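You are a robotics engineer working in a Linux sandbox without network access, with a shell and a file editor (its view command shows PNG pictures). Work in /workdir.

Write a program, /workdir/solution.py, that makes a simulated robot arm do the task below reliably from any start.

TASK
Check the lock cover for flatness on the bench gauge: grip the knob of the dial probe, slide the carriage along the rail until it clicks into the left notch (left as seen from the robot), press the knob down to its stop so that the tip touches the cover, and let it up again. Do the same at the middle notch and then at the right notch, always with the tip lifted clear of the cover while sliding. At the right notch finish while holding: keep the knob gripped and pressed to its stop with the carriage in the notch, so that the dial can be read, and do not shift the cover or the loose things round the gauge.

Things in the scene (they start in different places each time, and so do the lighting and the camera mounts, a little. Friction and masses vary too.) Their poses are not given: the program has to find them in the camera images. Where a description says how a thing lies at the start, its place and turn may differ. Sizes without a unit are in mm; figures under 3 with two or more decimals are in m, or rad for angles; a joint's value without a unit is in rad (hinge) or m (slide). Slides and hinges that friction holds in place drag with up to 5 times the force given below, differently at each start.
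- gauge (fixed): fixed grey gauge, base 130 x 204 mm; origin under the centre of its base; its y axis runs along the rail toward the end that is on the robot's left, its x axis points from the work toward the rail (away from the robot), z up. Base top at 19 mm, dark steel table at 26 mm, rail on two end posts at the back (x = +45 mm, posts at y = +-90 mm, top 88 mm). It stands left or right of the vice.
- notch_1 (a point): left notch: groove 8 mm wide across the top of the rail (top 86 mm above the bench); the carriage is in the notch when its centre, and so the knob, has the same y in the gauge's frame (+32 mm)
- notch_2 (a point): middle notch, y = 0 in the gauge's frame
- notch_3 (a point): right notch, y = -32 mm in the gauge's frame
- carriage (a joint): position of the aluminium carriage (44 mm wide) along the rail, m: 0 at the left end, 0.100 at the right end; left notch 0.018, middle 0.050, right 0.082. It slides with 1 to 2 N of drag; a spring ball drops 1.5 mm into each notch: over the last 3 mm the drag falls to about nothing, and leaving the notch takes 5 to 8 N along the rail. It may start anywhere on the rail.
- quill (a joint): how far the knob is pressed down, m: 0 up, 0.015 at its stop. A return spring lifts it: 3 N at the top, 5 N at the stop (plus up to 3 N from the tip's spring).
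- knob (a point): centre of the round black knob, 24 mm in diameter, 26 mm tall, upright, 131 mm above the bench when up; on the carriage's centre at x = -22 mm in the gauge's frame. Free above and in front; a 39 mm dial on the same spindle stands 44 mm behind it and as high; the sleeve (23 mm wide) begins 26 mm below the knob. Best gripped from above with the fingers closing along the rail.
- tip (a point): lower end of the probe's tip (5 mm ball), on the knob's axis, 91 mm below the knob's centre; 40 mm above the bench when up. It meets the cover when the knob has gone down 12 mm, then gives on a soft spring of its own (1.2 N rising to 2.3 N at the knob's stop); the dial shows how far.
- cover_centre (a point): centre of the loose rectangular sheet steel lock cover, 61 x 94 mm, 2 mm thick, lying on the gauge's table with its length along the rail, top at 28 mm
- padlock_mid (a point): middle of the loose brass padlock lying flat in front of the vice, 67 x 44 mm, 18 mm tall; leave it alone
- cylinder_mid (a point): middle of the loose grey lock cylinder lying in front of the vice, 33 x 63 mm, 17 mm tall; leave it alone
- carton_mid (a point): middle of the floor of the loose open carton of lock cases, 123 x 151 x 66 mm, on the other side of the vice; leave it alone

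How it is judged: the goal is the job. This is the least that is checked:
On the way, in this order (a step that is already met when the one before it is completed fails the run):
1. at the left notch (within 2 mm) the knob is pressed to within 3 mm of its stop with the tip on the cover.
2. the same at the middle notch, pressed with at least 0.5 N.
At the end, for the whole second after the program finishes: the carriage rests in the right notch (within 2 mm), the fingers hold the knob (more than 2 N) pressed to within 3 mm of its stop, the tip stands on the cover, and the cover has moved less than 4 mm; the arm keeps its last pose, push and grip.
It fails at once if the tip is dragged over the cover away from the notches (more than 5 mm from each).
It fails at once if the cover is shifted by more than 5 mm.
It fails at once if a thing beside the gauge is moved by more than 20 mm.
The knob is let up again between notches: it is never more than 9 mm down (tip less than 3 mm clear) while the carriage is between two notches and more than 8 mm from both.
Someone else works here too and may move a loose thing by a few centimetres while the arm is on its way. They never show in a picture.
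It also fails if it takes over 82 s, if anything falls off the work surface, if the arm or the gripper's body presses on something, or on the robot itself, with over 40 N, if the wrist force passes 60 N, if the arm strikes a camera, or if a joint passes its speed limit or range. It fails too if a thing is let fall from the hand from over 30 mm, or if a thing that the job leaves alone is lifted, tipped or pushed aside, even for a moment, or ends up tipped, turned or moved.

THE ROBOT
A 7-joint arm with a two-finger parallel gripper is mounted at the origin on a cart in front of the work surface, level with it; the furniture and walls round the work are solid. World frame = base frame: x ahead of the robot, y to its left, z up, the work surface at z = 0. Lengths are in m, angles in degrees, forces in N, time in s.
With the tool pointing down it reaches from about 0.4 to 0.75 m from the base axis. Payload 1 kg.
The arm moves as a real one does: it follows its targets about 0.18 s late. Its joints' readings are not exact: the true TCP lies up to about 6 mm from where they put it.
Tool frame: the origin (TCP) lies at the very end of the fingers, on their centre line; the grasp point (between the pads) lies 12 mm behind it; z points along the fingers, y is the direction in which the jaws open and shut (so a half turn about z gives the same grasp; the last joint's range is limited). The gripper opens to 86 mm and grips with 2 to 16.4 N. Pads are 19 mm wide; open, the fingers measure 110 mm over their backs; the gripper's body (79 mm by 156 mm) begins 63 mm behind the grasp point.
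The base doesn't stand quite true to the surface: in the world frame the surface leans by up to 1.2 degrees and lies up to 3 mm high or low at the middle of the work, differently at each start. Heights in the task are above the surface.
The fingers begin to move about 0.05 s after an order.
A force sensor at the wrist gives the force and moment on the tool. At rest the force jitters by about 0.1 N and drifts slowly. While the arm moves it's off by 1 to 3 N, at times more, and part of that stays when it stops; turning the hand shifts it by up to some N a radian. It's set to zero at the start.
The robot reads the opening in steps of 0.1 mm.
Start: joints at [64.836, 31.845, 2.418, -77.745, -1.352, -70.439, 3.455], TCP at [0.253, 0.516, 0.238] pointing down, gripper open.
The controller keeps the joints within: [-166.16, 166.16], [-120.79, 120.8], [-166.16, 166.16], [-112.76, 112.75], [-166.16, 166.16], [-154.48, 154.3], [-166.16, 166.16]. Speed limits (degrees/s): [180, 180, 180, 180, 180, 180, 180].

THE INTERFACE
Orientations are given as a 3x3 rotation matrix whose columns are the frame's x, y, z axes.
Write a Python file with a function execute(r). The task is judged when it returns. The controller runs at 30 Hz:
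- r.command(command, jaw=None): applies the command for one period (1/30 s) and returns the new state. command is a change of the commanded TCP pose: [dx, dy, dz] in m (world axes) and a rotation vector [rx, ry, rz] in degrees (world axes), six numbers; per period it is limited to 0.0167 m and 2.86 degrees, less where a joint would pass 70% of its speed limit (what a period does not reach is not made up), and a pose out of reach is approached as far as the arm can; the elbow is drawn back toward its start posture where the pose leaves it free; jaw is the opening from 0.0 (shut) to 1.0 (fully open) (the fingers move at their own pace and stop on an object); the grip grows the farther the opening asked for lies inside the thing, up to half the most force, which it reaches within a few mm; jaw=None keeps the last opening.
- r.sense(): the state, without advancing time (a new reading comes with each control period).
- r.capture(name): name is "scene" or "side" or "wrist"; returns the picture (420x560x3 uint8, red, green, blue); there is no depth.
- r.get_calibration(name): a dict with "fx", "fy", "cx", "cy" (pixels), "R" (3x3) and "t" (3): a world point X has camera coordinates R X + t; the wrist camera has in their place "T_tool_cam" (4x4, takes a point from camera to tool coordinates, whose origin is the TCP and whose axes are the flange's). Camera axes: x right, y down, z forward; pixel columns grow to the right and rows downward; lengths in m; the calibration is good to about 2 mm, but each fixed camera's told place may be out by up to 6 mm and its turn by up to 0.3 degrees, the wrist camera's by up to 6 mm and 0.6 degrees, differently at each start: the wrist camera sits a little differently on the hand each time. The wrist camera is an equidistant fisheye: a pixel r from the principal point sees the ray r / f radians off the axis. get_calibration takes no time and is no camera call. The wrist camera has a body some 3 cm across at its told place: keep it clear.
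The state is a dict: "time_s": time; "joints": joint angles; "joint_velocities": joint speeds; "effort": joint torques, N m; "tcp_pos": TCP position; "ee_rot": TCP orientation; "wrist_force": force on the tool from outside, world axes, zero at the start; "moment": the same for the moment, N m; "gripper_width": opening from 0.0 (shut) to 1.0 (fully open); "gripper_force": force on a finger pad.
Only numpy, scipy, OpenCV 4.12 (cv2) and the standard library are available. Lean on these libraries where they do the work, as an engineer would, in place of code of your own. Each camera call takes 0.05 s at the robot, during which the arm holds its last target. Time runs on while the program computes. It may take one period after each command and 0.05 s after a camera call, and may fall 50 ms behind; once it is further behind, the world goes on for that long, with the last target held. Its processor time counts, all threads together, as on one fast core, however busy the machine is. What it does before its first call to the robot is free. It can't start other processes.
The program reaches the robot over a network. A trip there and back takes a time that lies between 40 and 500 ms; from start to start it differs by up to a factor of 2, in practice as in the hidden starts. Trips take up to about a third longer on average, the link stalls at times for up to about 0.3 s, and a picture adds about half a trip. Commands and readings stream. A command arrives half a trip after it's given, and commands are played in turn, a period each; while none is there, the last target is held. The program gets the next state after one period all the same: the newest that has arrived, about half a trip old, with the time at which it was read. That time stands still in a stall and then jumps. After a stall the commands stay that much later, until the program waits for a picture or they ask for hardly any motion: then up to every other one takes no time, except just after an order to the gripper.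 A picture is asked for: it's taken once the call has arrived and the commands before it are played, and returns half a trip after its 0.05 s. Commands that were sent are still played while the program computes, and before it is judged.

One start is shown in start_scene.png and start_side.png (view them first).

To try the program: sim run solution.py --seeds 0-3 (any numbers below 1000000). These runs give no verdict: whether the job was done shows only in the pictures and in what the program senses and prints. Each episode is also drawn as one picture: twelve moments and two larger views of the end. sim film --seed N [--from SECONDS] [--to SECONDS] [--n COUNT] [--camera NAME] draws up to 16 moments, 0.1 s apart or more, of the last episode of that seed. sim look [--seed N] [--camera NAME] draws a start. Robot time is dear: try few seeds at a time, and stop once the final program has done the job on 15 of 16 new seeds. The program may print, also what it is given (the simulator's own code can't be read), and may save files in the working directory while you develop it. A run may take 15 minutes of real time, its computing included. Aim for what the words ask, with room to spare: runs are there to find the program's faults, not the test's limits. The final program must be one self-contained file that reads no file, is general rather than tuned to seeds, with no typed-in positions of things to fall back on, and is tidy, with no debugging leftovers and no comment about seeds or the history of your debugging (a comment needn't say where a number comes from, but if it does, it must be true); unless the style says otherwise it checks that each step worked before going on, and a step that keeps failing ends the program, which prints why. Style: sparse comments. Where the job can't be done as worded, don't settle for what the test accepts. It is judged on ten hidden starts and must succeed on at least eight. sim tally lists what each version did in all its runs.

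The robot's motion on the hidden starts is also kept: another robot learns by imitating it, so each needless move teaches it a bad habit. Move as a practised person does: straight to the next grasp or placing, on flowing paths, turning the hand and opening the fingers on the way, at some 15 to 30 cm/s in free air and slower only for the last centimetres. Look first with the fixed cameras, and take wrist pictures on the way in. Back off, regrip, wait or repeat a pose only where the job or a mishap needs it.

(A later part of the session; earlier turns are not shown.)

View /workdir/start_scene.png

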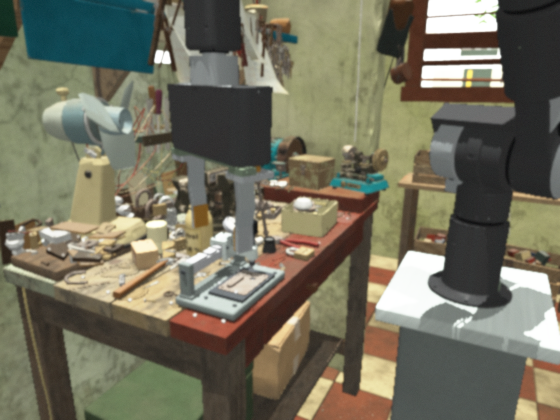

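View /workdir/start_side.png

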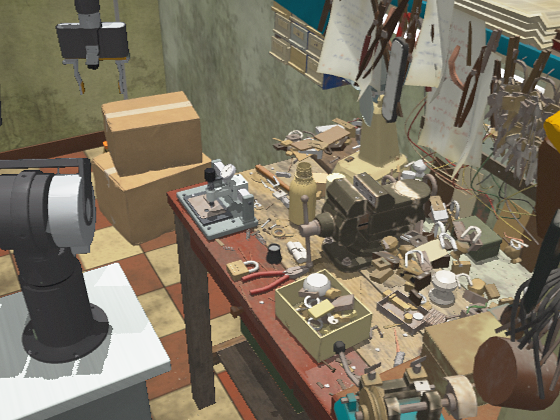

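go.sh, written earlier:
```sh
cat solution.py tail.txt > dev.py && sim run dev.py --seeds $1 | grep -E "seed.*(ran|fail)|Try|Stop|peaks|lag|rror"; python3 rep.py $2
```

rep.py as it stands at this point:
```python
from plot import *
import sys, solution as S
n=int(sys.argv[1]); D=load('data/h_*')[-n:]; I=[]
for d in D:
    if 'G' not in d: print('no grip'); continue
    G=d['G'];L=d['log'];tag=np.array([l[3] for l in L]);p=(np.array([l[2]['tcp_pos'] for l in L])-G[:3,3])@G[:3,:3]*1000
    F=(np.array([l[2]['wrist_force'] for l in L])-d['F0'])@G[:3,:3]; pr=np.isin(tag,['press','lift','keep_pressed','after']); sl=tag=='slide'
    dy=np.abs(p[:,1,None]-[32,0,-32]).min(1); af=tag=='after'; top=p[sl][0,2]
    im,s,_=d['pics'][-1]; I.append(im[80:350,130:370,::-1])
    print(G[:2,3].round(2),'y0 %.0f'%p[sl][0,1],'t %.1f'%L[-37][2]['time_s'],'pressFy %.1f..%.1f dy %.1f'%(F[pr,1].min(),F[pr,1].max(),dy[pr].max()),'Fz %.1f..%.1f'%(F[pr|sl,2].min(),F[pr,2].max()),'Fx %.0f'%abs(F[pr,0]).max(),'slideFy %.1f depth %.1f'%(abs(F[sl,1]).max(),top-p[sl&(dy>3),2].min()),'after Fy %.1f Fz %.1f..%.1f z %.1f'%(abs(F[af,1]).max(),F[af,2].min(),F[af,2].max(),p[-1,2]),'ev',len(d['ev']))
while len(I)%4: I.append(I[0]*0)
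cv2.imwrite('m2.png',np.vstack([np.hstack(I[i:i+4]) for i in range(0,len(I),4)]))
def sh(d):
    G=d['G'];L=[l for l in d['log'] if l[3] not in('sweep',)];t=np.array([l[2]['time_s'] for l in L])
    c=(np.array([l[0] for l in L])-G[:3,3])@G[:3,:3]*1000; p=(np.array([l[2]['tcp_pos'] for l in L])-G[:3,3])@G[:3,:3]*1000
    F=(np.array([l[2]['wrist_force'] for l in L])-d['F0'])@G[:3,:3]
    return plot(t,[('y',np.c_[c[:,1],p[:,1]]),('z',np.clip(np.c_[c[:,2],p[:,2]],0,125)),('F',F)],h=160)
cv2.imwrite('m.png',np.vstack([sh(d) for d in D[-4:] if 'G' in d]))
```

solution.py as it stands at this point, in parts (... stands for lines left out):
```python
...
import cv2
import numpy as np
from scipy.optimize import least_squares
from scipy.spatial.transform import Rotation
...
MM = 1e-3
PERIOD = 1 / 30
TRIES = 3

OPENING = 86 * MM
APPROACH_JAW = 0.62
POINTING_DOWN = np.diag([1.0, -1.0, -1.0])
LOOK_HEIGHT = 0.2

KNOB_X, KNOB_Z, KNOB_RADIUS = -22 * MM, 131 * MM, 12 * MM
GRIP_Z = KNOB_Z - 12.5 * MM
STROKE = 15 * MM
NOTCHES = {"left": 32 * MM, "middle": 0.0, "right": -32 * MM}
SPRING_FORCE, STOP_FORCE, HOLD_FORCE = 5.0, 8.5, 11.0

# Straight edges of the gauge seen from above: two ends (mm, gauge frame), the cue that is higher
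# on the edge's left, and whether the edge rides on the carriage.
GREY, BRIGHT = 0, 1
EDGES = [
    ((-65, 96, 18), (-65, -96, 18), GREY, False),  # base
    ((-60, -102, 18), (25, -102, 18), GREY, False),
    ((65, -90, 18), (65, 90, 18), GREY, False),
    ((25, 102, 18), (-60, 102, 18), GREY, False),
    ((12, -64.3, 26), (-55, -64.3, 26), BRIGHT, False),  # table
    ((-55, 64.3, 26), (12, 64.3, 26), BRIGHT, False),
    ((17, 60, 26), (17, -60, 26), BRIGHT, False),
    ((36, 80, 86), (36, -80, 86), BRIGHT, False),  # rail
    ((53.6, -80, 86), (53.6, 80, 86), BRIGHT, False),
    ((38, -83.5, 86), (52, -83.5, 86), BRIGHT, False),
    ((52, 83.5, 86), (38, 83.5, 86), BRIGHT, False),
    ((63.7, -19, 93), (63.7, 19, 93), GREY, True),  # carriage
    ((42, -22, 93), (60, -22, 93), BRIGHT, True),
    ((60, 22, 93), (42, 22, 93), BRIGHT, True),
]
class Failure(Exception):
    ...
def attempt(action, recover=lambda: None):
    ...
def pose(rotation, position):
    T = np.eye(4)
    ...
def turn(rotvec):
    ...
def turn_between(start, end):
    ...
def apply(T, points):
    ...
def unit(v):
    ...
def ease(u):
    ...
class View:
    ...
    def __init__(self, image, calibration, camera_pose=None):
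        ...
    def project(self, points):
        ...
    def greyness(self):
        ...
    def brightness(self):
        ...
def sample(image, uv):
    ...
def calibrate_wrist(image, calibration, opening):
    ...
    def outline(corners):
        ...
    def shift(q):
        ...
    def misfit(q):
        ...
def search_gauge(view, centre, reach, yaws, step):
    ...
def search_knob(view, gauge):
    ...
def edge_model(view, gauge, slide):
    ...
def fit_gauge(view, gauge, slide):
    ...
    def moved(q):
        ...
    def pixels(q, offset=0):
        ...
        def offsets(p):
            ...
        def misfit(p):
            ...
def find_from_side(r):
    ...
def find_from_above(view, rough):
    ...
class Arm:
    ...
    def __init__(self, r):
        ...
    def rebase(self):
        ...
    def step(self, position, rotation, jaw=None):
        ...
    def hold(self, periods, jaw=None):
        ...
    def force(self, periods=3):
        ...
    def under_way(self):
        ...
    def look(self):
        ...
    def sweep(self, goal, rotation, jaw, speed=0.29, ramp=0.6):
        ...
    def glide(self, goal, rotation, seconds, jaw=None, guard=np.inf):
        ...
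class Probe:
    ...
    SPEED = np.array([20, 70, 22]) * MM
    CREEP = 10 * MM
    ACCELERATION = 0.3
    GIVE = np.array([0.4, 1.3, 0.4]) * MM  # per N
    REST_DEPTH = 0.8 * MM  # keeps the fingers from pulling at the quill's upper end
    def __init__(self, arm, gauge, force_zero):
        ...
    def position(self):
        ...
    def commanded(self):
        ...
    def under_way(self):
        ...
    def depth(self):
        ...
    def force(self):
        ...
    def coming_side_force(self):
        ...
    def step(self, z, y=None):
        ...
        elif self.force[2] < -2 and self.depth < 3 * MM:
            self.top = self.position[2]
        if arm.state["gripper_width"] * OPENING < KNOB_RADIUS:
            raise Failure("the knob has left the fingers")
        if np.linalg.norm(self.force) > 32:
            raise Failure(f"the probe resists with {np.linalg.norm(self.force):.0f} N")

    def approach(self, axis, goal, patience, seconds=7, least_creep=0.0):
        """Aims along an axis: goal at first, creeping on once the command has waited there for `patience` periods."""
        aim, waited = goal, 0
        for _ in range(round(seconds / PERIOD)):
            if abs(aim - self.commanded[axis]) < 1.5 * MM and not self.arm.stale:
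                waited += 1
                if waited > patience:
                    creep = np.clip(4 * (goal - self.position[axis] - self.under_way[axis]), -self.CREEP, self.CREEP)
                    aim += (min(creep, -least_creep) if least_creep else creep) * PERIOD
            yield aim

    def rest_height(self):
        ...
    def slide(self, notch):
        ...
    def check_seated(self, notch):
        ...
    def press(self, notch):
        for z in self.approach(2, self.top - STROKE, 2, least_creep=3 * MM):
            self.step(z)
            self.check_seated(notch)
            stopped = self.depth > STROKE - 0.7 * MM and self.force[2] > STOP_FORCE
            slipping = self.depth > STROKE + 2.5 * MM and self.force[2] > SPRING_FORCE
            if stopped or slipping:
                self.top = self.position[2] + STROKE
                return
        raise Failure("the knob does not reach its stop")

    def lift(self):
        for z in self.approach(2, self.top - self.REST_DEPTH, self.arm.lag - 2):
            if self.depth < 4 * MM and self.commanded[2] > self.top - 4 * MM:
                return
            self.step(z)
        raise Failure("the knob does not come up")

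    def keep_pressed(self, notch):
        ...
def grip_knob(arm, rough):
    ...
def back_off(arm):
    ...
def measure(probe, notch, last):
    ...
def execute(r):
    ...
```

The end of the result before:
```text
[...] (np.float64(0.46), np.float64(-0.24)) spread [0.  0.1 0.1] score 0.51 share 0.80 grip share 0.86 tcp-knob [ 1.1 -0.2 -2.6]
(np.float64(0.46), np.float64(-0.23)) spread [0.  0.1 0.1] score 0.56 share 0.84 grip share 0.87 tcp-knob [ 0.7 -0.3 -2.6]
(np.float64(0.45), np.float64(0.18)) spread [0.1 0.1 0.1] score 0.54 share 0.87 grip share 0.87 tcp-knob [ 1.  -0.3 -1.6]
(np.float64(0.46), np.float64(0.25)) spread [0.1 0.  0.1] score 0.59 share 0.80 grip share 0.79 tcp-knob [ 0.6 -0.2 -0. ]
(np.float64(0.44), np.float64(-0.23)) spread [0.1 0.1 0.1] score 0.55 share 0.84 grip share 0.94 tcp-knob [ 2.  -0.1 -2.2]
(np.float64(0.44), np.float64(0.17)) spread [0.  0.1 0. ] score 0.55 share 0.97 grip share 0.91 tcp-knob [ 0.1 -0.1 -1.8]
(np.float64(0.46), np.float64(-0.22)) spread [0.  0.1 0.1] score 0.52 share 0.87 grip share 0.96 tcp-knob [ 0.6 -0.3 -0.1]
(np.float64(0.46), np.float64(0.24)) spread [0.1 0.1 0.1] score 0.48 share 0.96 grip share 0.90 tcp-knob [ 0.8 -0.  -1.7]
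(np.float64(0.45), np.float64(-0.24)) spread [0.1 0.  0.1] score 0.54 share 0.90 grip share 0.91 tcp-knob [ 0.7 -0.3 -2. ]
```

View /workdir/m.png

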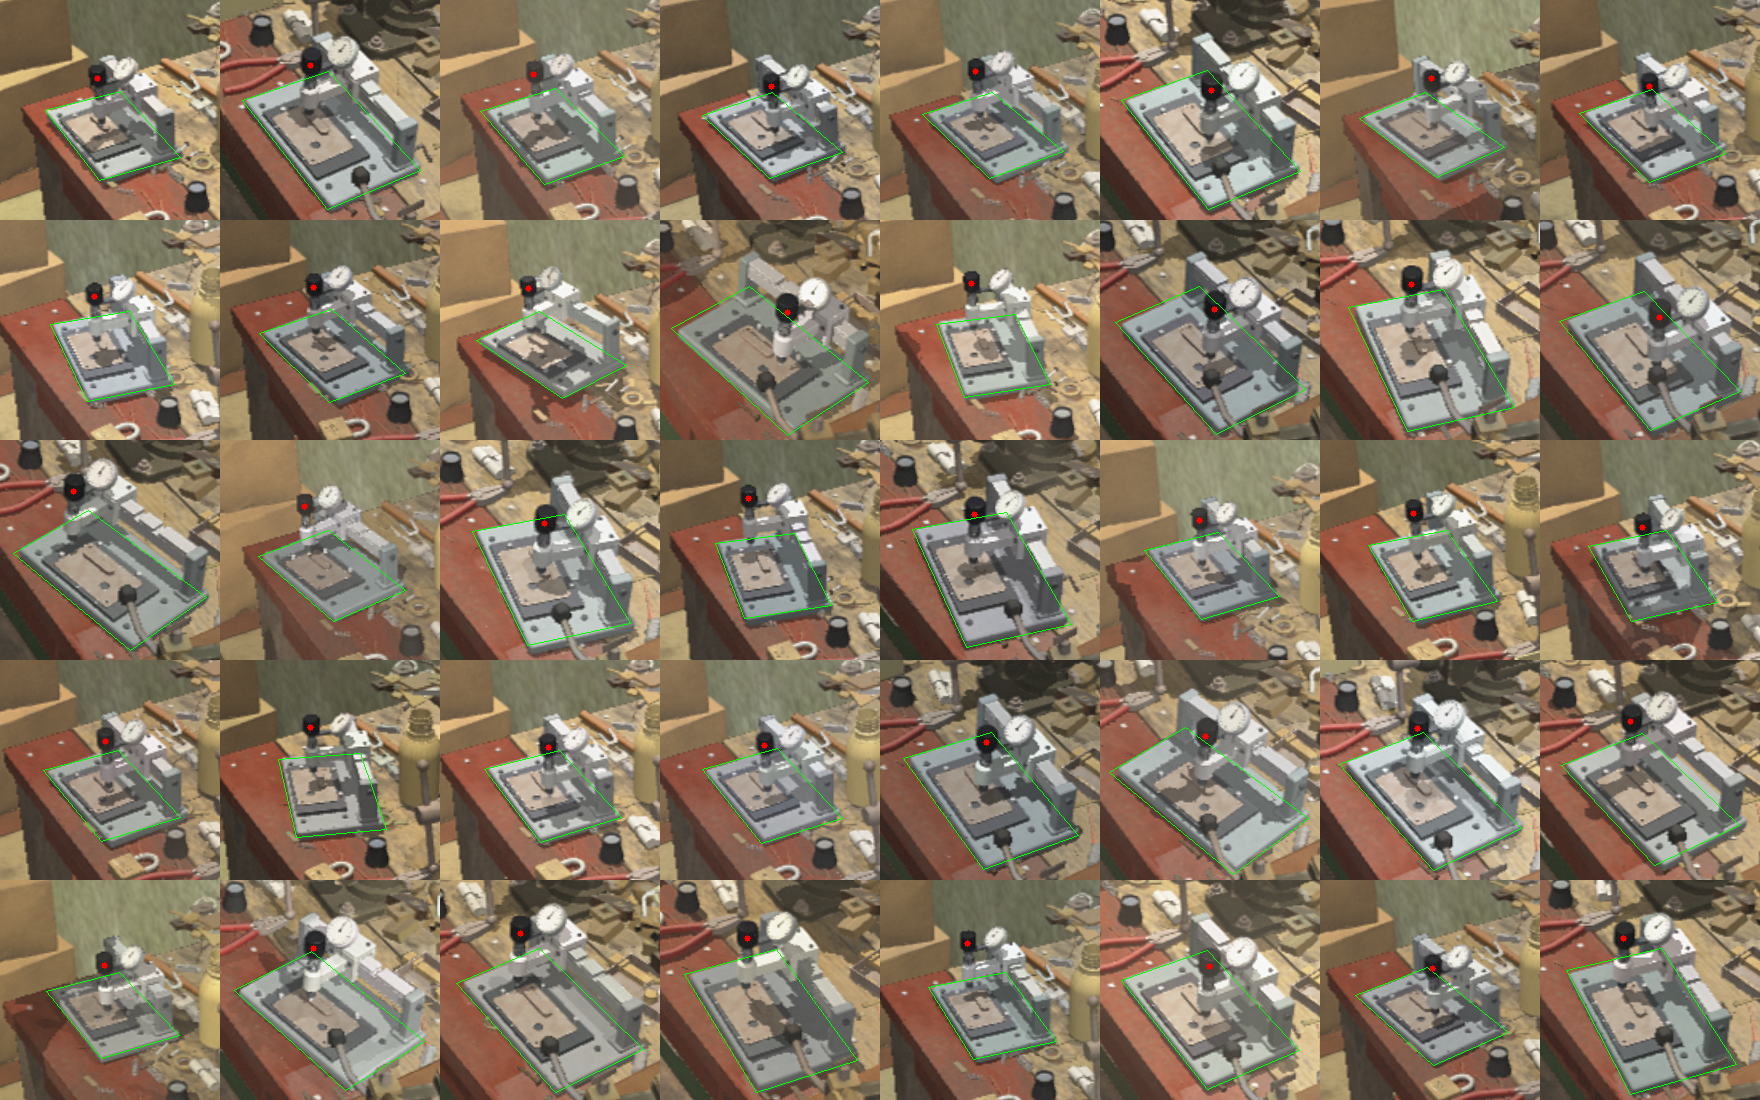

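```bash
cd /workdir; python3 - <<'E'
s=open('solution.py').read()
def rep(a,b):
    global s
    assert s.count(a)==1,a
    s=s.replace(a,b)
rep("KNOB_Z - 12.5 * MM","KNOB_Z - 11 * MM")
rep('''"""Aims along an axis: goal at first, creeping on once the command has waited there for `patience` periods."""''','''"""Yield aims along an axis: the goal, trimmed on the reading after `patience` periods there."""''')
rep("patience, seconds=7, least_creep=0.0","patience, most_creep=CREEP")
rep("round(seconds / PERIOD)):\n            if abs(aim","round(7 / PERIOD)):\n            if abs(aim")
rep('''                    creep = np.clip(4 * (goal - self.position[axis] - self.under_way[axis]), -self.CREEP, self.CREEP)
                    aim += (min(creep, -least_creep) if least_creep else creep) * PERIOD
''','''                    short = goal - self.position[axis] - self.under_way[axis]
                    aim += np.clip(4 * short, -self.CREEP, most_creep) * PERIOD
''')
rep("        for z in self.approach(2, self.top - STROKE, 2, least_creep=3 * MM):","        # The aim keeps sinking until the stop is felt.\n        for z in self.approach(2, self.top - STROKE, 2, most_creep=-3 * MM):")
rep("self.commanded[2] > self.top - 4 * MM","self.commanded[2] > self.top - 4 * MM")
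open('solution.py','w').write(s)
t=open('tail.txt').read()
t=t.replace("TAG[0]='after'; arm.hold(36); R.capture('wrist');","n0=len(LOG); t0=r.sense()['time_s']\n        while r.sense()['time_s']<t0+1.5:\n            R.capture('wrist'); arm.state=r.sense(); arm.forces.append(arm.state['wrist_force']); LOG.append((arm.position,arm.rotation,arm.state,'after'))\n        d['t0']=t0;")
open('tail.txt','w').write(t)
r=open('rep.py').read().replace("L[-37][2]['time_s']","d['t0']")
r=r.replace("    print(G[:2,3]","    dn=pr&(F[:,2]>5.5); print('tipdown Fy %.1f dy %.1f'%(abs(F[dn,1]).max(),dy[dn].max()),G[:2,3]")
open('rep.py','w').write(r)
E
sed -n '/^# -* motion/,$p' solution.py; sh go.sh 2000-2007 8
```

View /workdir/m2.png

```text
# ---------------------------------------------------------------- motion

class Arm:
    """Keeps the commanded pose and the recent history of commands and readings."""

    def __init__(self, r):
        self.r = r
        self.calibration = r.get_calibration("wrist")
        self.camera = calibrate_wrist(r.capture("wrist"), self.calibration, r.sense()["gripper_width"] * OPENING)
        self.state = r.sense()
        self.lag = 10  # periods from a command to its reading
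        self.forces = []
        self.rebase()

    def rebase(self):
        """Take the pose read at rest as the commanded one."""
        self.position, self.rotation = self.state["tcp_pos"], self.state["ee_rot"]
        self.sent = [self.position]
        self.stale = 0

    def step(self, position, rotation, jaw=None):
        read_at = self.state["time_s"]
        change = np.r_[position - self.position, np.degrees(turn_between(self.rotation, rotation))]
        self.state = self.r.command(change, jaw)
        self.position, self.rotation = position, rotation
        self.stale = self.stale + 1 if self.state["time_s"] == read_at else 0
        self.sent.append(position)
        self.forces.append(self.state["wrist_force"])

    def hold(self, periods, jaw=None):
        for _ in range(periods):
            self.step(self.position, self.rotation, jaw)

    def force(self, periods=3):
        return np.mean(self.forces[-periods:], axis=0)

    def under_way(self):
        """Commanded travel that the reading does not show yet."""
        return self.position - self.sent[max(0, len(self.sent) - 1 - self.lag - self.stale)]

    def look(self):
        image = self.r.capture("wrist")
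        self.state = self.r.sense()
        return View(image, self.calibration, pose(self.state["ee_rot"], self.state["tcp_pos"]) @ self.camera)

    def sweep(self, goal, rotation, jaw, speed=0.29, ramp=0.6):
        """Swing round the base to goal, coming down late, and measure the lag on the way."""
        start, start_rotation = self.position, self.rotation
        u = np.linspace(0, 1, 200)
        bearing = np.interp(u, [0, 1], [np.arctan2(p[1], p[0]) for p in (start, goal)])
        radius = np.interp(u * (2 - u), [0, 1], [np.hypot(*p[:2]) for p in (start, goal)])
        path = np.c_[radius * np.cos(bearing), radius * np.sin(bearing), start[2] + (goal[2] - start[2]) * u ** 4]
        length = np.r_[0, np.linalg.norm(np.diff(path, axis=0), axis=1).cumsum()]
        t = np.arange(PERIOD, length[-1] / speed + ramp, PERIOD)
        progress = (ease(t / ramp) * ease((t[-1] + PERIOD - t) / ramp)).cumsum()
        swing = turn_between(start_rotation, rotation)
        lags = []
        for share in progress / progress[-1]:
            position = np.array([np.interp(share * length[-1], length, axis) for axis in path.T])
            self.step(position, turn(swing * share) @ start_rotation, jaw)
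            if share > 0.5:
                lags.append(np.linalg.norm(np.array(self.sent[::-1]) - self.state["tcp_pos"], axis=1).argmin())
            if np.linalg.norm(self.force()) > 15:
                raise Failure("the hand met something on its way to the gauge")
        self.lag = int(np.clip(np.median(lags), 6, 22))
        self.hold(4)

    def glide(self, goal, rotation, seconds, jaw=None, guard=np.inf):
        """A short move whose sideways part and turn are over well before its vertical part."""
        start, start_rotation, start_force = self.position, self.rotation, self.force(8)
        swing = turn_between(start_rotation, rotation)
        for u in np.linspace(0, 1, round(seconds / PERIOD) + 1)[1:]:
            side, down = ease(u / 0.55), ease(u ** 0.9)
            self.step(start + (goal - start) * [side, side, down], turn(swing * side) @ start_rotation, jaw)
            if np.linalg.norm(self.force() - start_force) > guard:
                raise Failure("the fingers met something on their way down")


class Probe:
    """Works the gripped knob in the gauge's frame.

    The joints stick, so a command neither arrives in full nor stops pushing by itself: moves are trimmed
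    on the reading, and the command gives way to forces across the rail and in a notch.
    """

    SPEED = np.array([20, 70, 22]) * MM
    CREEP = 10 * MM
    ACCELERATION = 0.3
    GIVE = np.array([0.4, 1.3, 0.4]) * MM  # per N
    REST_DEPTH = 0.8 * MM  # keeps the fingers from pulling at the quill's upper end

    def __init__(self, arm, gauge, force_zero):
        self.arm, self.axes, self.to_gauge, self.force_zero = arm, gauge[:3, :3], np.linalg.inv(gauge), force_zero
        self.velocity = np.zeros(3)
        self.seat, self.top = self.position[1:]
        self.given = [0.0]  # how far the command has given way along the rail, per period
        # Pressing draws the hand outward from the base; the stroke is slanted to cancel that along the rail.
        self.slant = -0.2 * unit(arm.position[:2]) @ self.axes[:2, 1]

    @property
    def position(self):
        return apply(self.to_gauge, self.arm.state["tcp_pos"])

    @property
    def commanded(self):
        return apply(self.to_gauge, self.arm.position)

    @property
    def under_way(self):
        return self.arm.under_way() @ self.axes

    @property
    def depth(self):
        return self.top - self.position[2]

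    @property
    def force(self):
        return (self.arm.force() - self.force_zero) @ self.axes

    def coming_side_force(self):
        """The force along the rail once the commands under way have acted.

        An offset pushes like a spring, and under a light load the servos build on it as time passes.
        """
        given = np.array(self.given[-self.arm.lag - self.arm.stale - 3:]) / MM
        build_up = np.interp(np.linalg.norm(self.force), [3, 8], [2.6, 0.3])
        return self.force[1] - 0.5 * (given[-1] - given[0]) - build_up * given.sum() * PERIOD

    def step(self, z, y=None):
        """One period toward height z and place y. Without y the carriage is left to its notch."""
        arm, force, speed = self.arm, self.force, self.SPEED.copy()
        if y is None:
            pressing = z < self.top - STROKE / 2
            centre = self.seat + pressing * self.slant * np.clip(self.top - self.commanded[2], 0, STROKE)
            self.given.append(self.commanded[1] - centre)
            y, speed[1] = centre + self.GIVE[1] * np.clip(self.coming_side_force(), -5, 5), 25 * MM
            # A stroke loads the notch sideways, so it slows until that load is relieved.
            if pressing or force[2] < SPRING_FORCE:
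                speed[2] *= np.interp(abs(force[1]), [2.0, 3.5], [1, 0.15])
        error = np.array([self.position[0] + self.GIVE[0] * np.clip(force[0], -8, 8), y, z]) - self.commanded
        wanted = np.sign(error) * np.min([speed, np.sqrt(self.ACCELERATION * abs(error)), abs(error) / 0.1], axis=0)
        self.velocity += np.clip(wanted - self.velocity, -self.ACCELERATION * PERIOD, self.ACCELERATION * PERIOD)
        arm.step(arm.position + self.axes @ self.velocity * PERIOD, arm.rotation)

        # The ends of the quill's travel show where the fingers sit on the knob.
        if self.force[2] > STOP_FORCE and self.depth > STROKE:
            self.top = self.position[2] + STROKE
        elif self.force[2] < -2 and self.depth < 3 * MM:
            self.top = self.position[2]
        if arm.state["gripper_width"] * OPENING < KNOB_RADIUS:
            raise Failure("the knob has left the fingers")
        if np.linalg.norm(self.force) > 32:
            raise Failure(f"the probe resists with {np.linalg.norm(self.force):.0f} N")

    def approach(self, axis, goal, patience, most_creep=CREEP):
        """Yield aims along an axis: the goal, trimmed on the reading after `patience` periods there."""
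        aim, waited = goal, 0
        for _ in range(round(7 / PERIOD)):
            if abs(aim - self.commanded[axis]) < 1.5 * MM and not self.arm.stale:
                waited += 1
                if waited > patience:
                    short = goal - self.position[axis] - self.under_way[axis]
                    aim += np.clip(4 * short, -self.CREEP, most_creep) * PERIOD
            yield aim

    def rest_height(self):
        sag = max(0, self.depth - 2.5 * MM)
        return self.top - self.REST_DEPTH + sag + self.GIVE[2] * np.clip(self.force[2], -6, 0)

    def slide(self, notch):
        seated = 0
        for y in self.approach(1, notch, self.arm.lag + 3):
            before = self.position[1]
            self.step(self.rest_height(), y)
            if not self.arm.stale:
                still = abs(self.position[1] - before) < 0.3 * MM and abs(self.under_way[1]) < 6 * MM
                seated = seated + 1 if still and abs(self.position[1] - notch) < 1.2 * MM else 0
            if seated >= 2:
                self.seat, self.given = self.position[1], [0.0]
                return
        raise Failure("the carriage does not settle in the notch")

    def check_seated(self, notch):
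        if abs(self.position[1] - notch) > 1.7 * MM:
            raise Failure("the carriage has left the notch")

    def press(self, notch):
        # The aim keeps sinking until the stop is felt.
        for z in self.approach(2, self.top - STROKE, 2, most_creep=-3 * MM):
            self.step(z)
            self.check_seated(notch)
            stopped = self.depth > STROKE - 0.7 * MM and self.force[2] > STOP_FORCE
            slipping = self.depth > STROKE + 2.5 * MM and self.force[2] > SPRING_FORCE
            if stopped or slipping:
                self.top = self.position[2] + STROKE
                return
        raise Failure("the knob does not reach its stop")

    def lift(self):
        for z in self.approach(2, self.top - self.REST_DEPTH, self.arm.lag - 2):
            if self.depth < 4 * MM and self.commanded[2] > self.top - 4 * MM:
                return
            self.step(z)
        raise Failure("the knob does not come up")

    def keep_pressed(self, notch):
        """Settle the push, so that the arm can be left standing."""
        z = self.commanded[2]
        for period in range(round(2 / PERIOD)):
            _, side, push = self.force
            z -= 1.5 * MM * PERIOD * (push < HOLD_FORCE)
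            self.seat += 0.8 * MM * PERIOD * np.clip(side, -3, 3)
            self.step(z)
            self.check_seated(notch)
            if period > self.arm.lag and abs(side) < 2.5 and push > HOLD_FORCE:
                break
        if self.depth < STROKE - 1 * MM or self.force[2] < SPRING_FORCE or self.arm.state["gripper_force"] < 4:
            raise Failure("the knob does not stay on its stop")


# ---------------------------------------------------------------- the job

def grip_knob(arm, rough):
    view = arm.look()
    arm.rebase()
    gauge, slide = find_from_above(view, rough)
    arm.glide(apply(gauge, [KNOB_X, slide, GRIP_Z]), gauge[:3, :3] @ POINTING_DOWN, 0.9, guard=10)
    arm.hold(8, jaw=0.0)
    force_zero = arm.force(8)
    # A picture while the fingers close ties the notches to the arm's reading at this very pose.
    gauge, _ = fit_gauge(arm.look(), gauge, slide)
    for _ in range(round(2 / PERIOD)):
        arm.hold(1)
        if arm.state["gripper_force"] > 5 and abs(arm.state["gripper_width"] * OPENING - 2 * KNOB_RADIUS) < 2 * MM:
            return Probe(arm, gauge, force_zero)
    raise Failure("the fingers do not hold the knob")


def back_off(arm):
    if arm.position[2] < LOOK_HEIGHT - 10 * MM:
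        arm.hold(8, APPROACH_JAW)
        arm.glide(np.r_[arm.position[:2], LOOK_HEIGHT], arm.rotation, 0.7)
        arm.hold(8)


def measure(probe, notch, last):
    probe.slide(notch)
    probe.press(notch)
    if last:
        probe.keep_pressed(notch)
    else:
        probe.lift()


def execute(r):
    try:
        rough, knob = attempt(lambda: find_from_side(r))
        arm = attempt(lambda: Arm(r))
        arm.sweep(np.r_[knob[:2], LOOK_HEIGHT], rough[:3, :3] @ POINTING_DOWN, APPROACH_JAW)
        probe = attempt(lambda: grip_knob(arm, rough), lambda: back_off(arm))
        for name, notch in NOTCHES.items():
            attempt(lambda: measure(probe, notch, last=name == "right"), probe.lift)
            print(f"Pressed to the stop at the {name} notch.")
    except Failure as failure:
        print(f"Stopped: {failure}")
seed 2000: ran (18.32 s, 0.06 s of it while the program computed)
  peaks (forces smoothed over 0.04 s; joint_speed as a share of its limit): {'wrist_N': 17.32, 'joint_speed': 0.17}
    lag 10 zero [ 0.6 -0.   0.5] gauge [ 0.466 -0.221  0.002]
seed 2001: ran (19.53 s, 0.06 s of it while the program computed)
  peaks (forces smoothed over 0.04 s; joint_speed as a share of its limit): {'wrist_N': 16.17, 'joint_speed': 0.17}
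    lag 14 zero [1.5 0.1 0.2] gauge [ 0.458 -0.228 -0.002]
seed 2002: ran (19.61 s, 0.05 s of it while the program computed)
  peaks (forces smoothed over 0.04 s; joint_speed as a share of its limit): {'wrist_N': 14.37, 'joint_speed': 0.17}
    lag 10 zero [0.1 0.1 0.1] gauge [ 0.47  -0.251 -0.002]
seed 2003: ran (19.99 s, 0.05 s of it while the program computed)
  peaks (forces smoothed over 0.04 s; joint_speed as a share of its limit): {'wrist_N': 15.82, 'joint_speed': 0.16}
    lag 11 zero [ 0.6  0.7 -0.5] gauge [ 0.464 -0.248 -0.004]
seed 2004: ran (20.34 s)
  peaks (forces smoothed over 0.04 s; joint_speed as a share of its limit): {'wrist_N': 18.73, 'joint_speed': 0.18}
    lag 13 zero [-0.2 -0.2  0.2] gauge [ 0.456 -0.216 -0.002]
seed 2005: ran (17.73 s, 0.05 s of it while the program computed)
  peaks (forces smoothed over 0.04 s; joint_speed as a share of its limit): {'wrist_N': 15.41, 'joint_speed': 0.14}
    lag 9 zero [0.1 0.1 0.6] gauge [ 0.469  0.189 -0.   ]
seed 2006: ran (17.15 s)
  peaks (forces smoothed over 0.04 s; joint_speed as a share of its limit): {'wrist_N': 17.44, 'joint_speed': 0.13}
    lag 13 zero [ 0.1 -0.9  0.1] gauge [ 0.429  0.196 -0.007]
seed 2007: ran (19.67 s, 0.05 s of it while the program computed)
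  peaks (forces smoothed over 0.04 s; joint_speed as a share of its limit): {'wrist_N': 19.96, 'joint_speed': 0.17}
    lag 9 zero [0.6 0.3 0.6] gauge [ 0.456 -0.227 -0.006]
tipdown Fy 2.9 dy 0.3 [ 0.46 -0.25] y0 -28 t 17.0 pressFy -3.5..2.8 dy 0.4 Fz -3.6..16.6 Fx 5 slideFy 6.8 depth 3.9 after Fy 1.1 Fz 16.2..16.6 z 102.5 ev 9
tipdown Fy 2.5 dy 0.4 [ 0.47 -0.22] y0 30 t 15.2 pressFy -1.3..2.8 dy 0.4 Fz -4.5..16.7 Fx 6 slideFy 6.8 depth 1.1 after Fy 1.8 Fz 15.5..16.2 z 101.2 ev 9
tipdown Fy 1.4 dy 0.6 [ 0.47 -0.25] y0 -33 t 16.6 pressFy -2.1..3.7 dy 0.7 Fz -3.4..14.3 Fx 5 slideFy 7.6 depth 2.7 after Fy 0.6 Fz 14.1..14.3 z 103.2 ev 9
tipdown Fy 3.2 dy 0.3 [ 0.46 -0.23] y0 -24 t 16.6 pressFy -1.4..3.2 dy 0.5 Fz 0.3..16.3 Fx 6 slideFy 5.7 depth 4.2 after Fy 1.7 Fz 15.4..15.8 z 101.7 ev 9
tipdown Fy 2.8 dy 0.3 [ 0.46 -0.22] y0 21 t 17.3 pressFy -4.2..3.9 dy 0.5 Fz -8.6..16.5 Fx 5 slideFy 6.4 depth 3.2 after Fy 1.7 Fz 16.1..16.5 z 102.8 ev 9
tipdown Fy 0.9 dy 0.4 [0.43 0.2 ] y0 34 t 14.3 pressFy -1.6..1.7 dy 0.4 Fz 0.8..17.0 Fx 5 slideFy 8.2 depth 1.8 after Fy 0.3 Fz 14.8..15.3 z 104.1 ev 9
tipdown Fy 1.8 dy 0.4 [0.47 0.19] y0 -7 t 14.7 pressFy -5.9..1.2 dy 0.7 Fz 0.5..14.5 Fx 4 slideFy 6.4 depth 2.9 after Fy 0.7 Fz 14.3..14.5 z 103.1 ev 9
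tipdown Fy 3.6 dy 0.3 [ 0.46 -0.23] y0 -18 t 16.7 pressFy -4.2..3.6 dy 0.4 Fz -7.0..19.1 Fx 4 slideFy 7.3 depth 4.0 after Fy 0.8 Fz 16.2..16.5 z 100.4 ev 9
```

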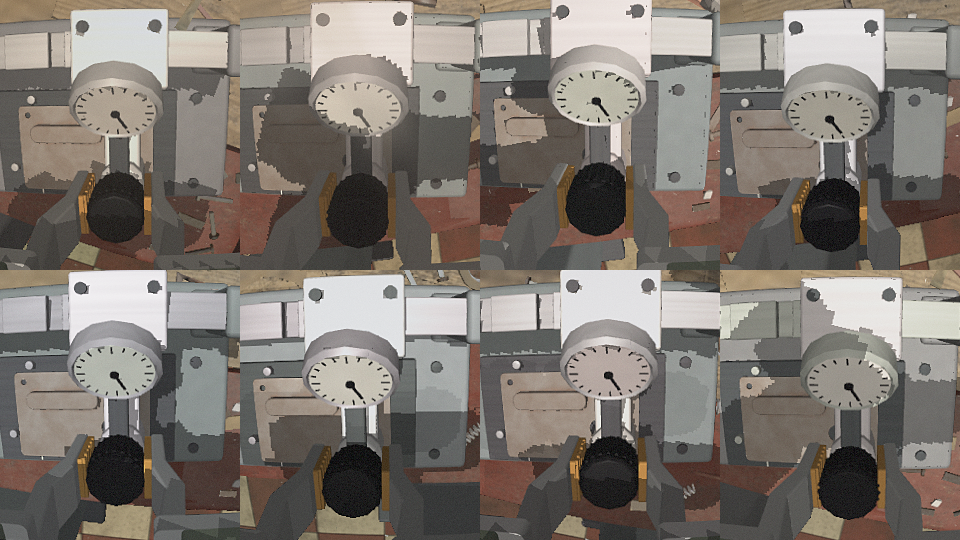

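```bash
cd /workdir; sim run solution.py --seeds 2008-2015 | tee out.txt | grep -v drawn; python3 - <<'E'
import cv2,numpy as np,re
F=re.findall(r'picture: (\S+)',open('/workdir/out.txt').read())
I=[cv2.imread(f)[675:] for f in F]
I=[np.hstack([i[60:360,130:470],i[100:400,740:1100]]) for i in I]
cv2.imwrite('/workdir/m.png',np.vstack([np.hstack(I[i:i+2]) for i in range(0,8,2)]))
E
sim film --seed 2008 --from 4 --to 18 --n 16 --camera wrist
```

View /workdir/m.png

```text
seed 2008: ran (17.89 s, 0.05 s of it while the program computed)
  peaks (forces smoothed over 0.04 s; joint_speed as a share of its limit): {'wrist_N': 16.77, 'joint_speed': 0.17}
  printed:
    Pressed to the stop at the left notch.
    Pressed to the stop at the middle notch.
    Pressed to the stop at the right notch.
seed 2009: ran (17.38 s)
  peaks (forces smoothed over 0.04 s; joint_speed as a share of its limit): {'wrist_N': 17.62, 'joint_speed': 0.12}
  printed:
    Pressed to the stop at the left notch.
    Pressed to the stop at the middle notch.
    Pressed to the stop at the right notch.
seed 2010: ran (16.25 s)
  peaks (forces smoothed over 0.04 s; joint_speed as a share of its limit): {'wrist_N': 17.52, 'joint_speed': 0.14}
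  printed:
    Pressed to the stop at the left notch.
    Pressed to the stop at the middle notch.
    Pressed to the stop at the right notch.
seed 2011: ran (17.87 s)
  peaks (forces smoothed over 0.04 s; joint_speed as a share of its limit): {'wrist_N': 16.27, 'joint_speed': 0.17}
  printed:
    Pressed to the stop at the left notch.
    Pressed to the stop at the middle notch.
    Pressed to the stop at the right notch.
seed 2012: ran (16.42 s, 0.05 s of it while the program computed)
  peaks (forces smoothed over 0.04 s; joint_speed as a share of its limit): {'wrist_N': 17.66, 'joint_speed': 0.18}
  printed:
    Pressed to the stop at the left notch.
    Pressed to the stop at the middle notch.
    Pressed to the stop at the right notch.
seed 2013: ran (18.74 s)
  peaks (forces smoothed over 0.04 s; joint_speed as a share of its limit): {'wrist_N': 17.97, 'joint_speed': 0.17}
  printed:
    Pressed to the stop at the left notch.
    Pressed to the stop at the middle notch.
    Pressed to the stop at the right notch.
seed 2014: ran (18.17 s, 0.05 s of it while the program computed)
  peaks (forces smoothed over 0.04 s; joint_speed as a share of its limit): {'wrist_N': 16.47, 'joint_speed': 0.17}
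  printed:
    Pressed to the stop at the left notch.
    Pressed to the stop at the middle notch.
    Pressed to the stop at the right notch.
seed 2015: ran (17.07 s, 0.05 s of it while the program computed)
  peaks (forces smoothed over 0.04 s; joint_speed as a share of its limit): {'wrist_N': 15.49, 'joint_speed': 0.18}
  printed:
    Pressed to the stop at the left notch.
    Pressed to the stop at the middle notch.
    Pressed to the stop at the right notch.
8 run
picture: /workdir/pics/part_0_2008.png
```

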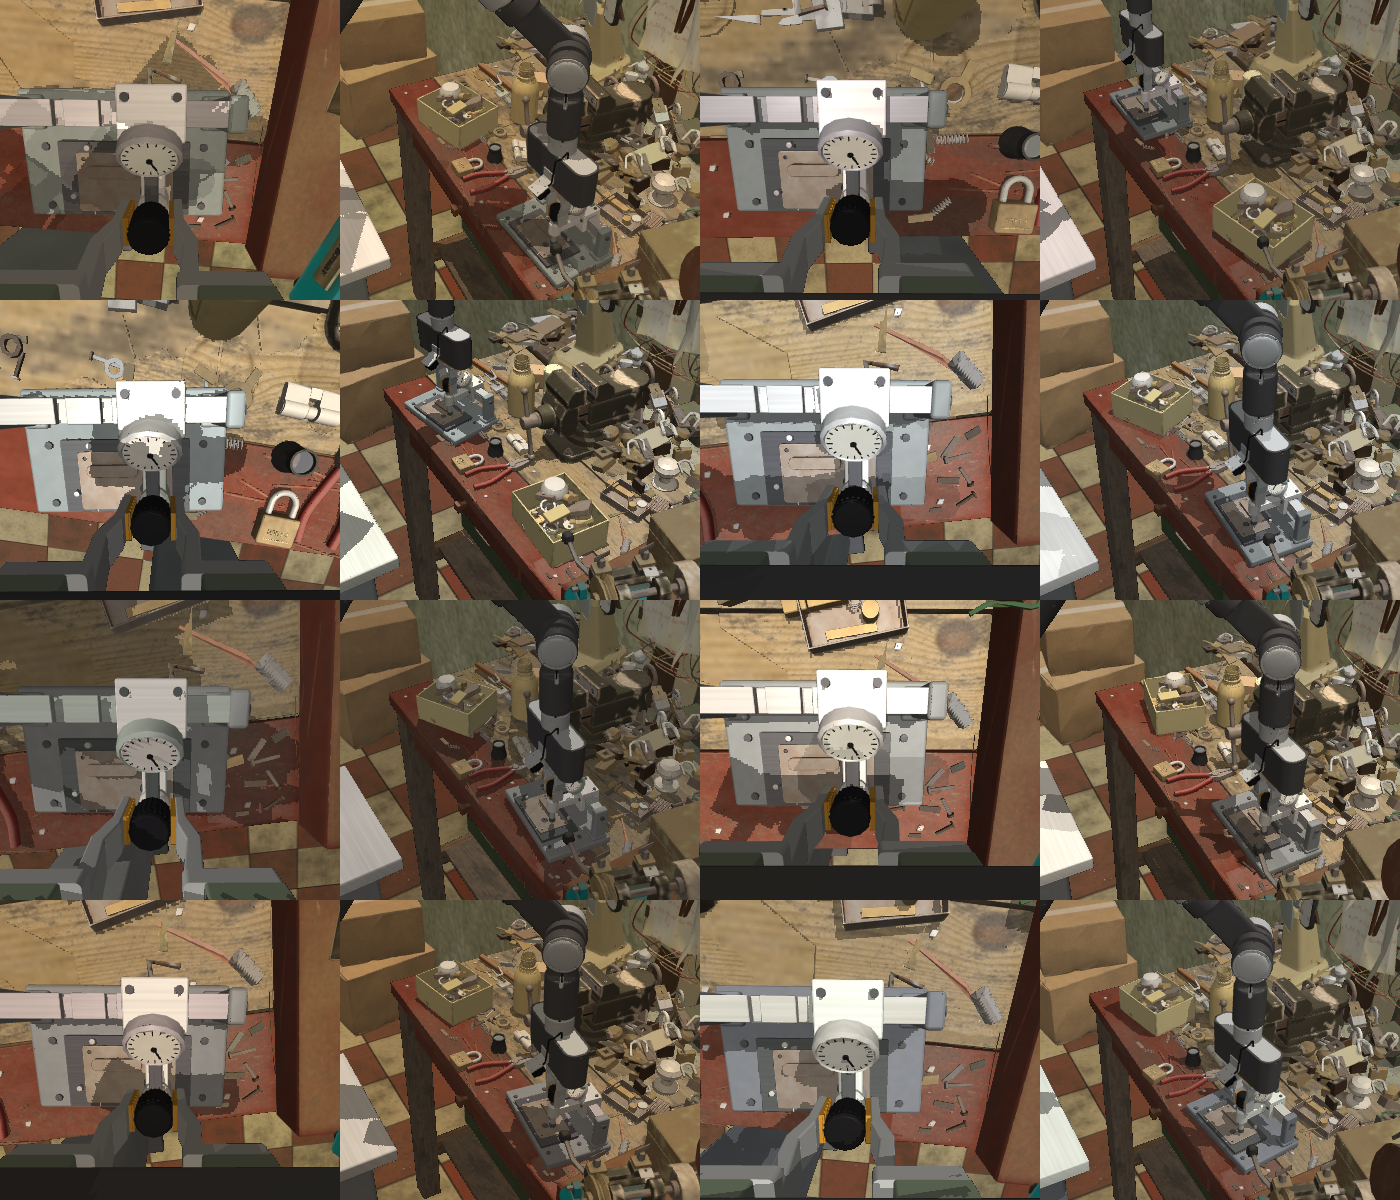

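View /workdir/pics/part_0_2008.png

```bash
cd /workdir; sim tally; grep -nE "pickle|open\(|seed|dbg" solution.py; wc -l solution.py; mkdir -p dev; mv $(ls *.py | grep -v solution.py) go.sh tail.txt out.txt m*.png looks data dev/; ls
```

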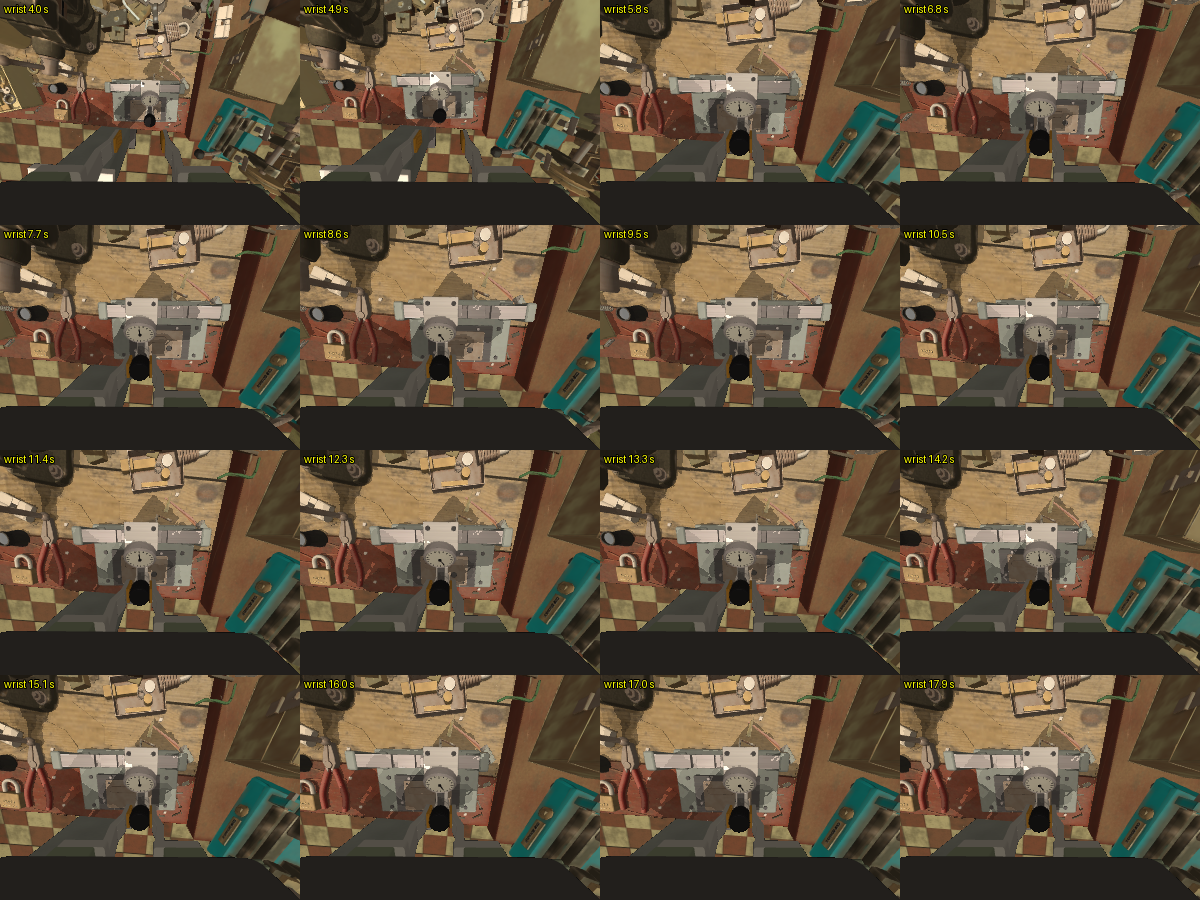

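```text
versions 1-1: 1 runs
version 2, grab.py: 11 runs, on seeds 1-11; peak wrist force 2 N, highest fall 0 mm, largest shift of a thing to be left alone 0 mm
version 3, ex1.py: 4 runs, on seeds 0-3; peak wrist force 1 N, highest fall 0 mm, largest shift of a thing to be left alone 0 mm
version 4, ex2.py: 2 runs, on seeds 0-1; peak wrist force 18 N, highest fall 0 mm, largest shift of a thing to be left alone 0 mm
version 5, dev.py: 2 runs, on seeds 0-1; peak wrist force 19 N, highest fall 0 mm, largest shift of a thing to be left alone 0 mm
version 6, dev.py: 4 runs, on seeds 0-3; peak wrist force 18 N, highest fall 0 mm, largest shift of a thing to be left alone 0 mm
version 7, dev.py: 3 runs, on seeds 1-3; peak wrist force 18 N, highest fall 0 mm, largest shift of a thing to be left alone 0 mm
version 8, dev.py: 4 runs, on seeds 0-3; peak wrist force 18 N, highest fall 0 mm, largest shift of a thing to be left alone 0 mm
version 9, dev.py: 8 runs, on seeds 4-11; peak wrist force 20 N, highest fall 0 mm, largest shift of a thing to be left alone 0 mm
version 10, dev.py: 4 runs, on seeds 2,7,9-10; peak wrist force 20 N, highest fall 0 mm, largest shift of a thing to be left alone 0 mm
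version 11, dev.py: 4 runs, on seeds 3,7,9-10; peak wrist force 20 N, highest fall 0 mm, largest shift of a thing to be left alone 0 mm
version 12, dev.py: 8 runs, on seeds 2000-2007; peak wrist force 20 N, highest fall 0 mm, largest shift of a thing to be left alone 0 mm
version 13, solution.py as it stands: 8 runs, on seeds 2008-2015; peak wrist force 18 N, highest fall 0 mm, largest shift of a thing to be left alone 0 mm
523 solution.py
dev
pics
solution.py
start_scene.png
start_side.png
```

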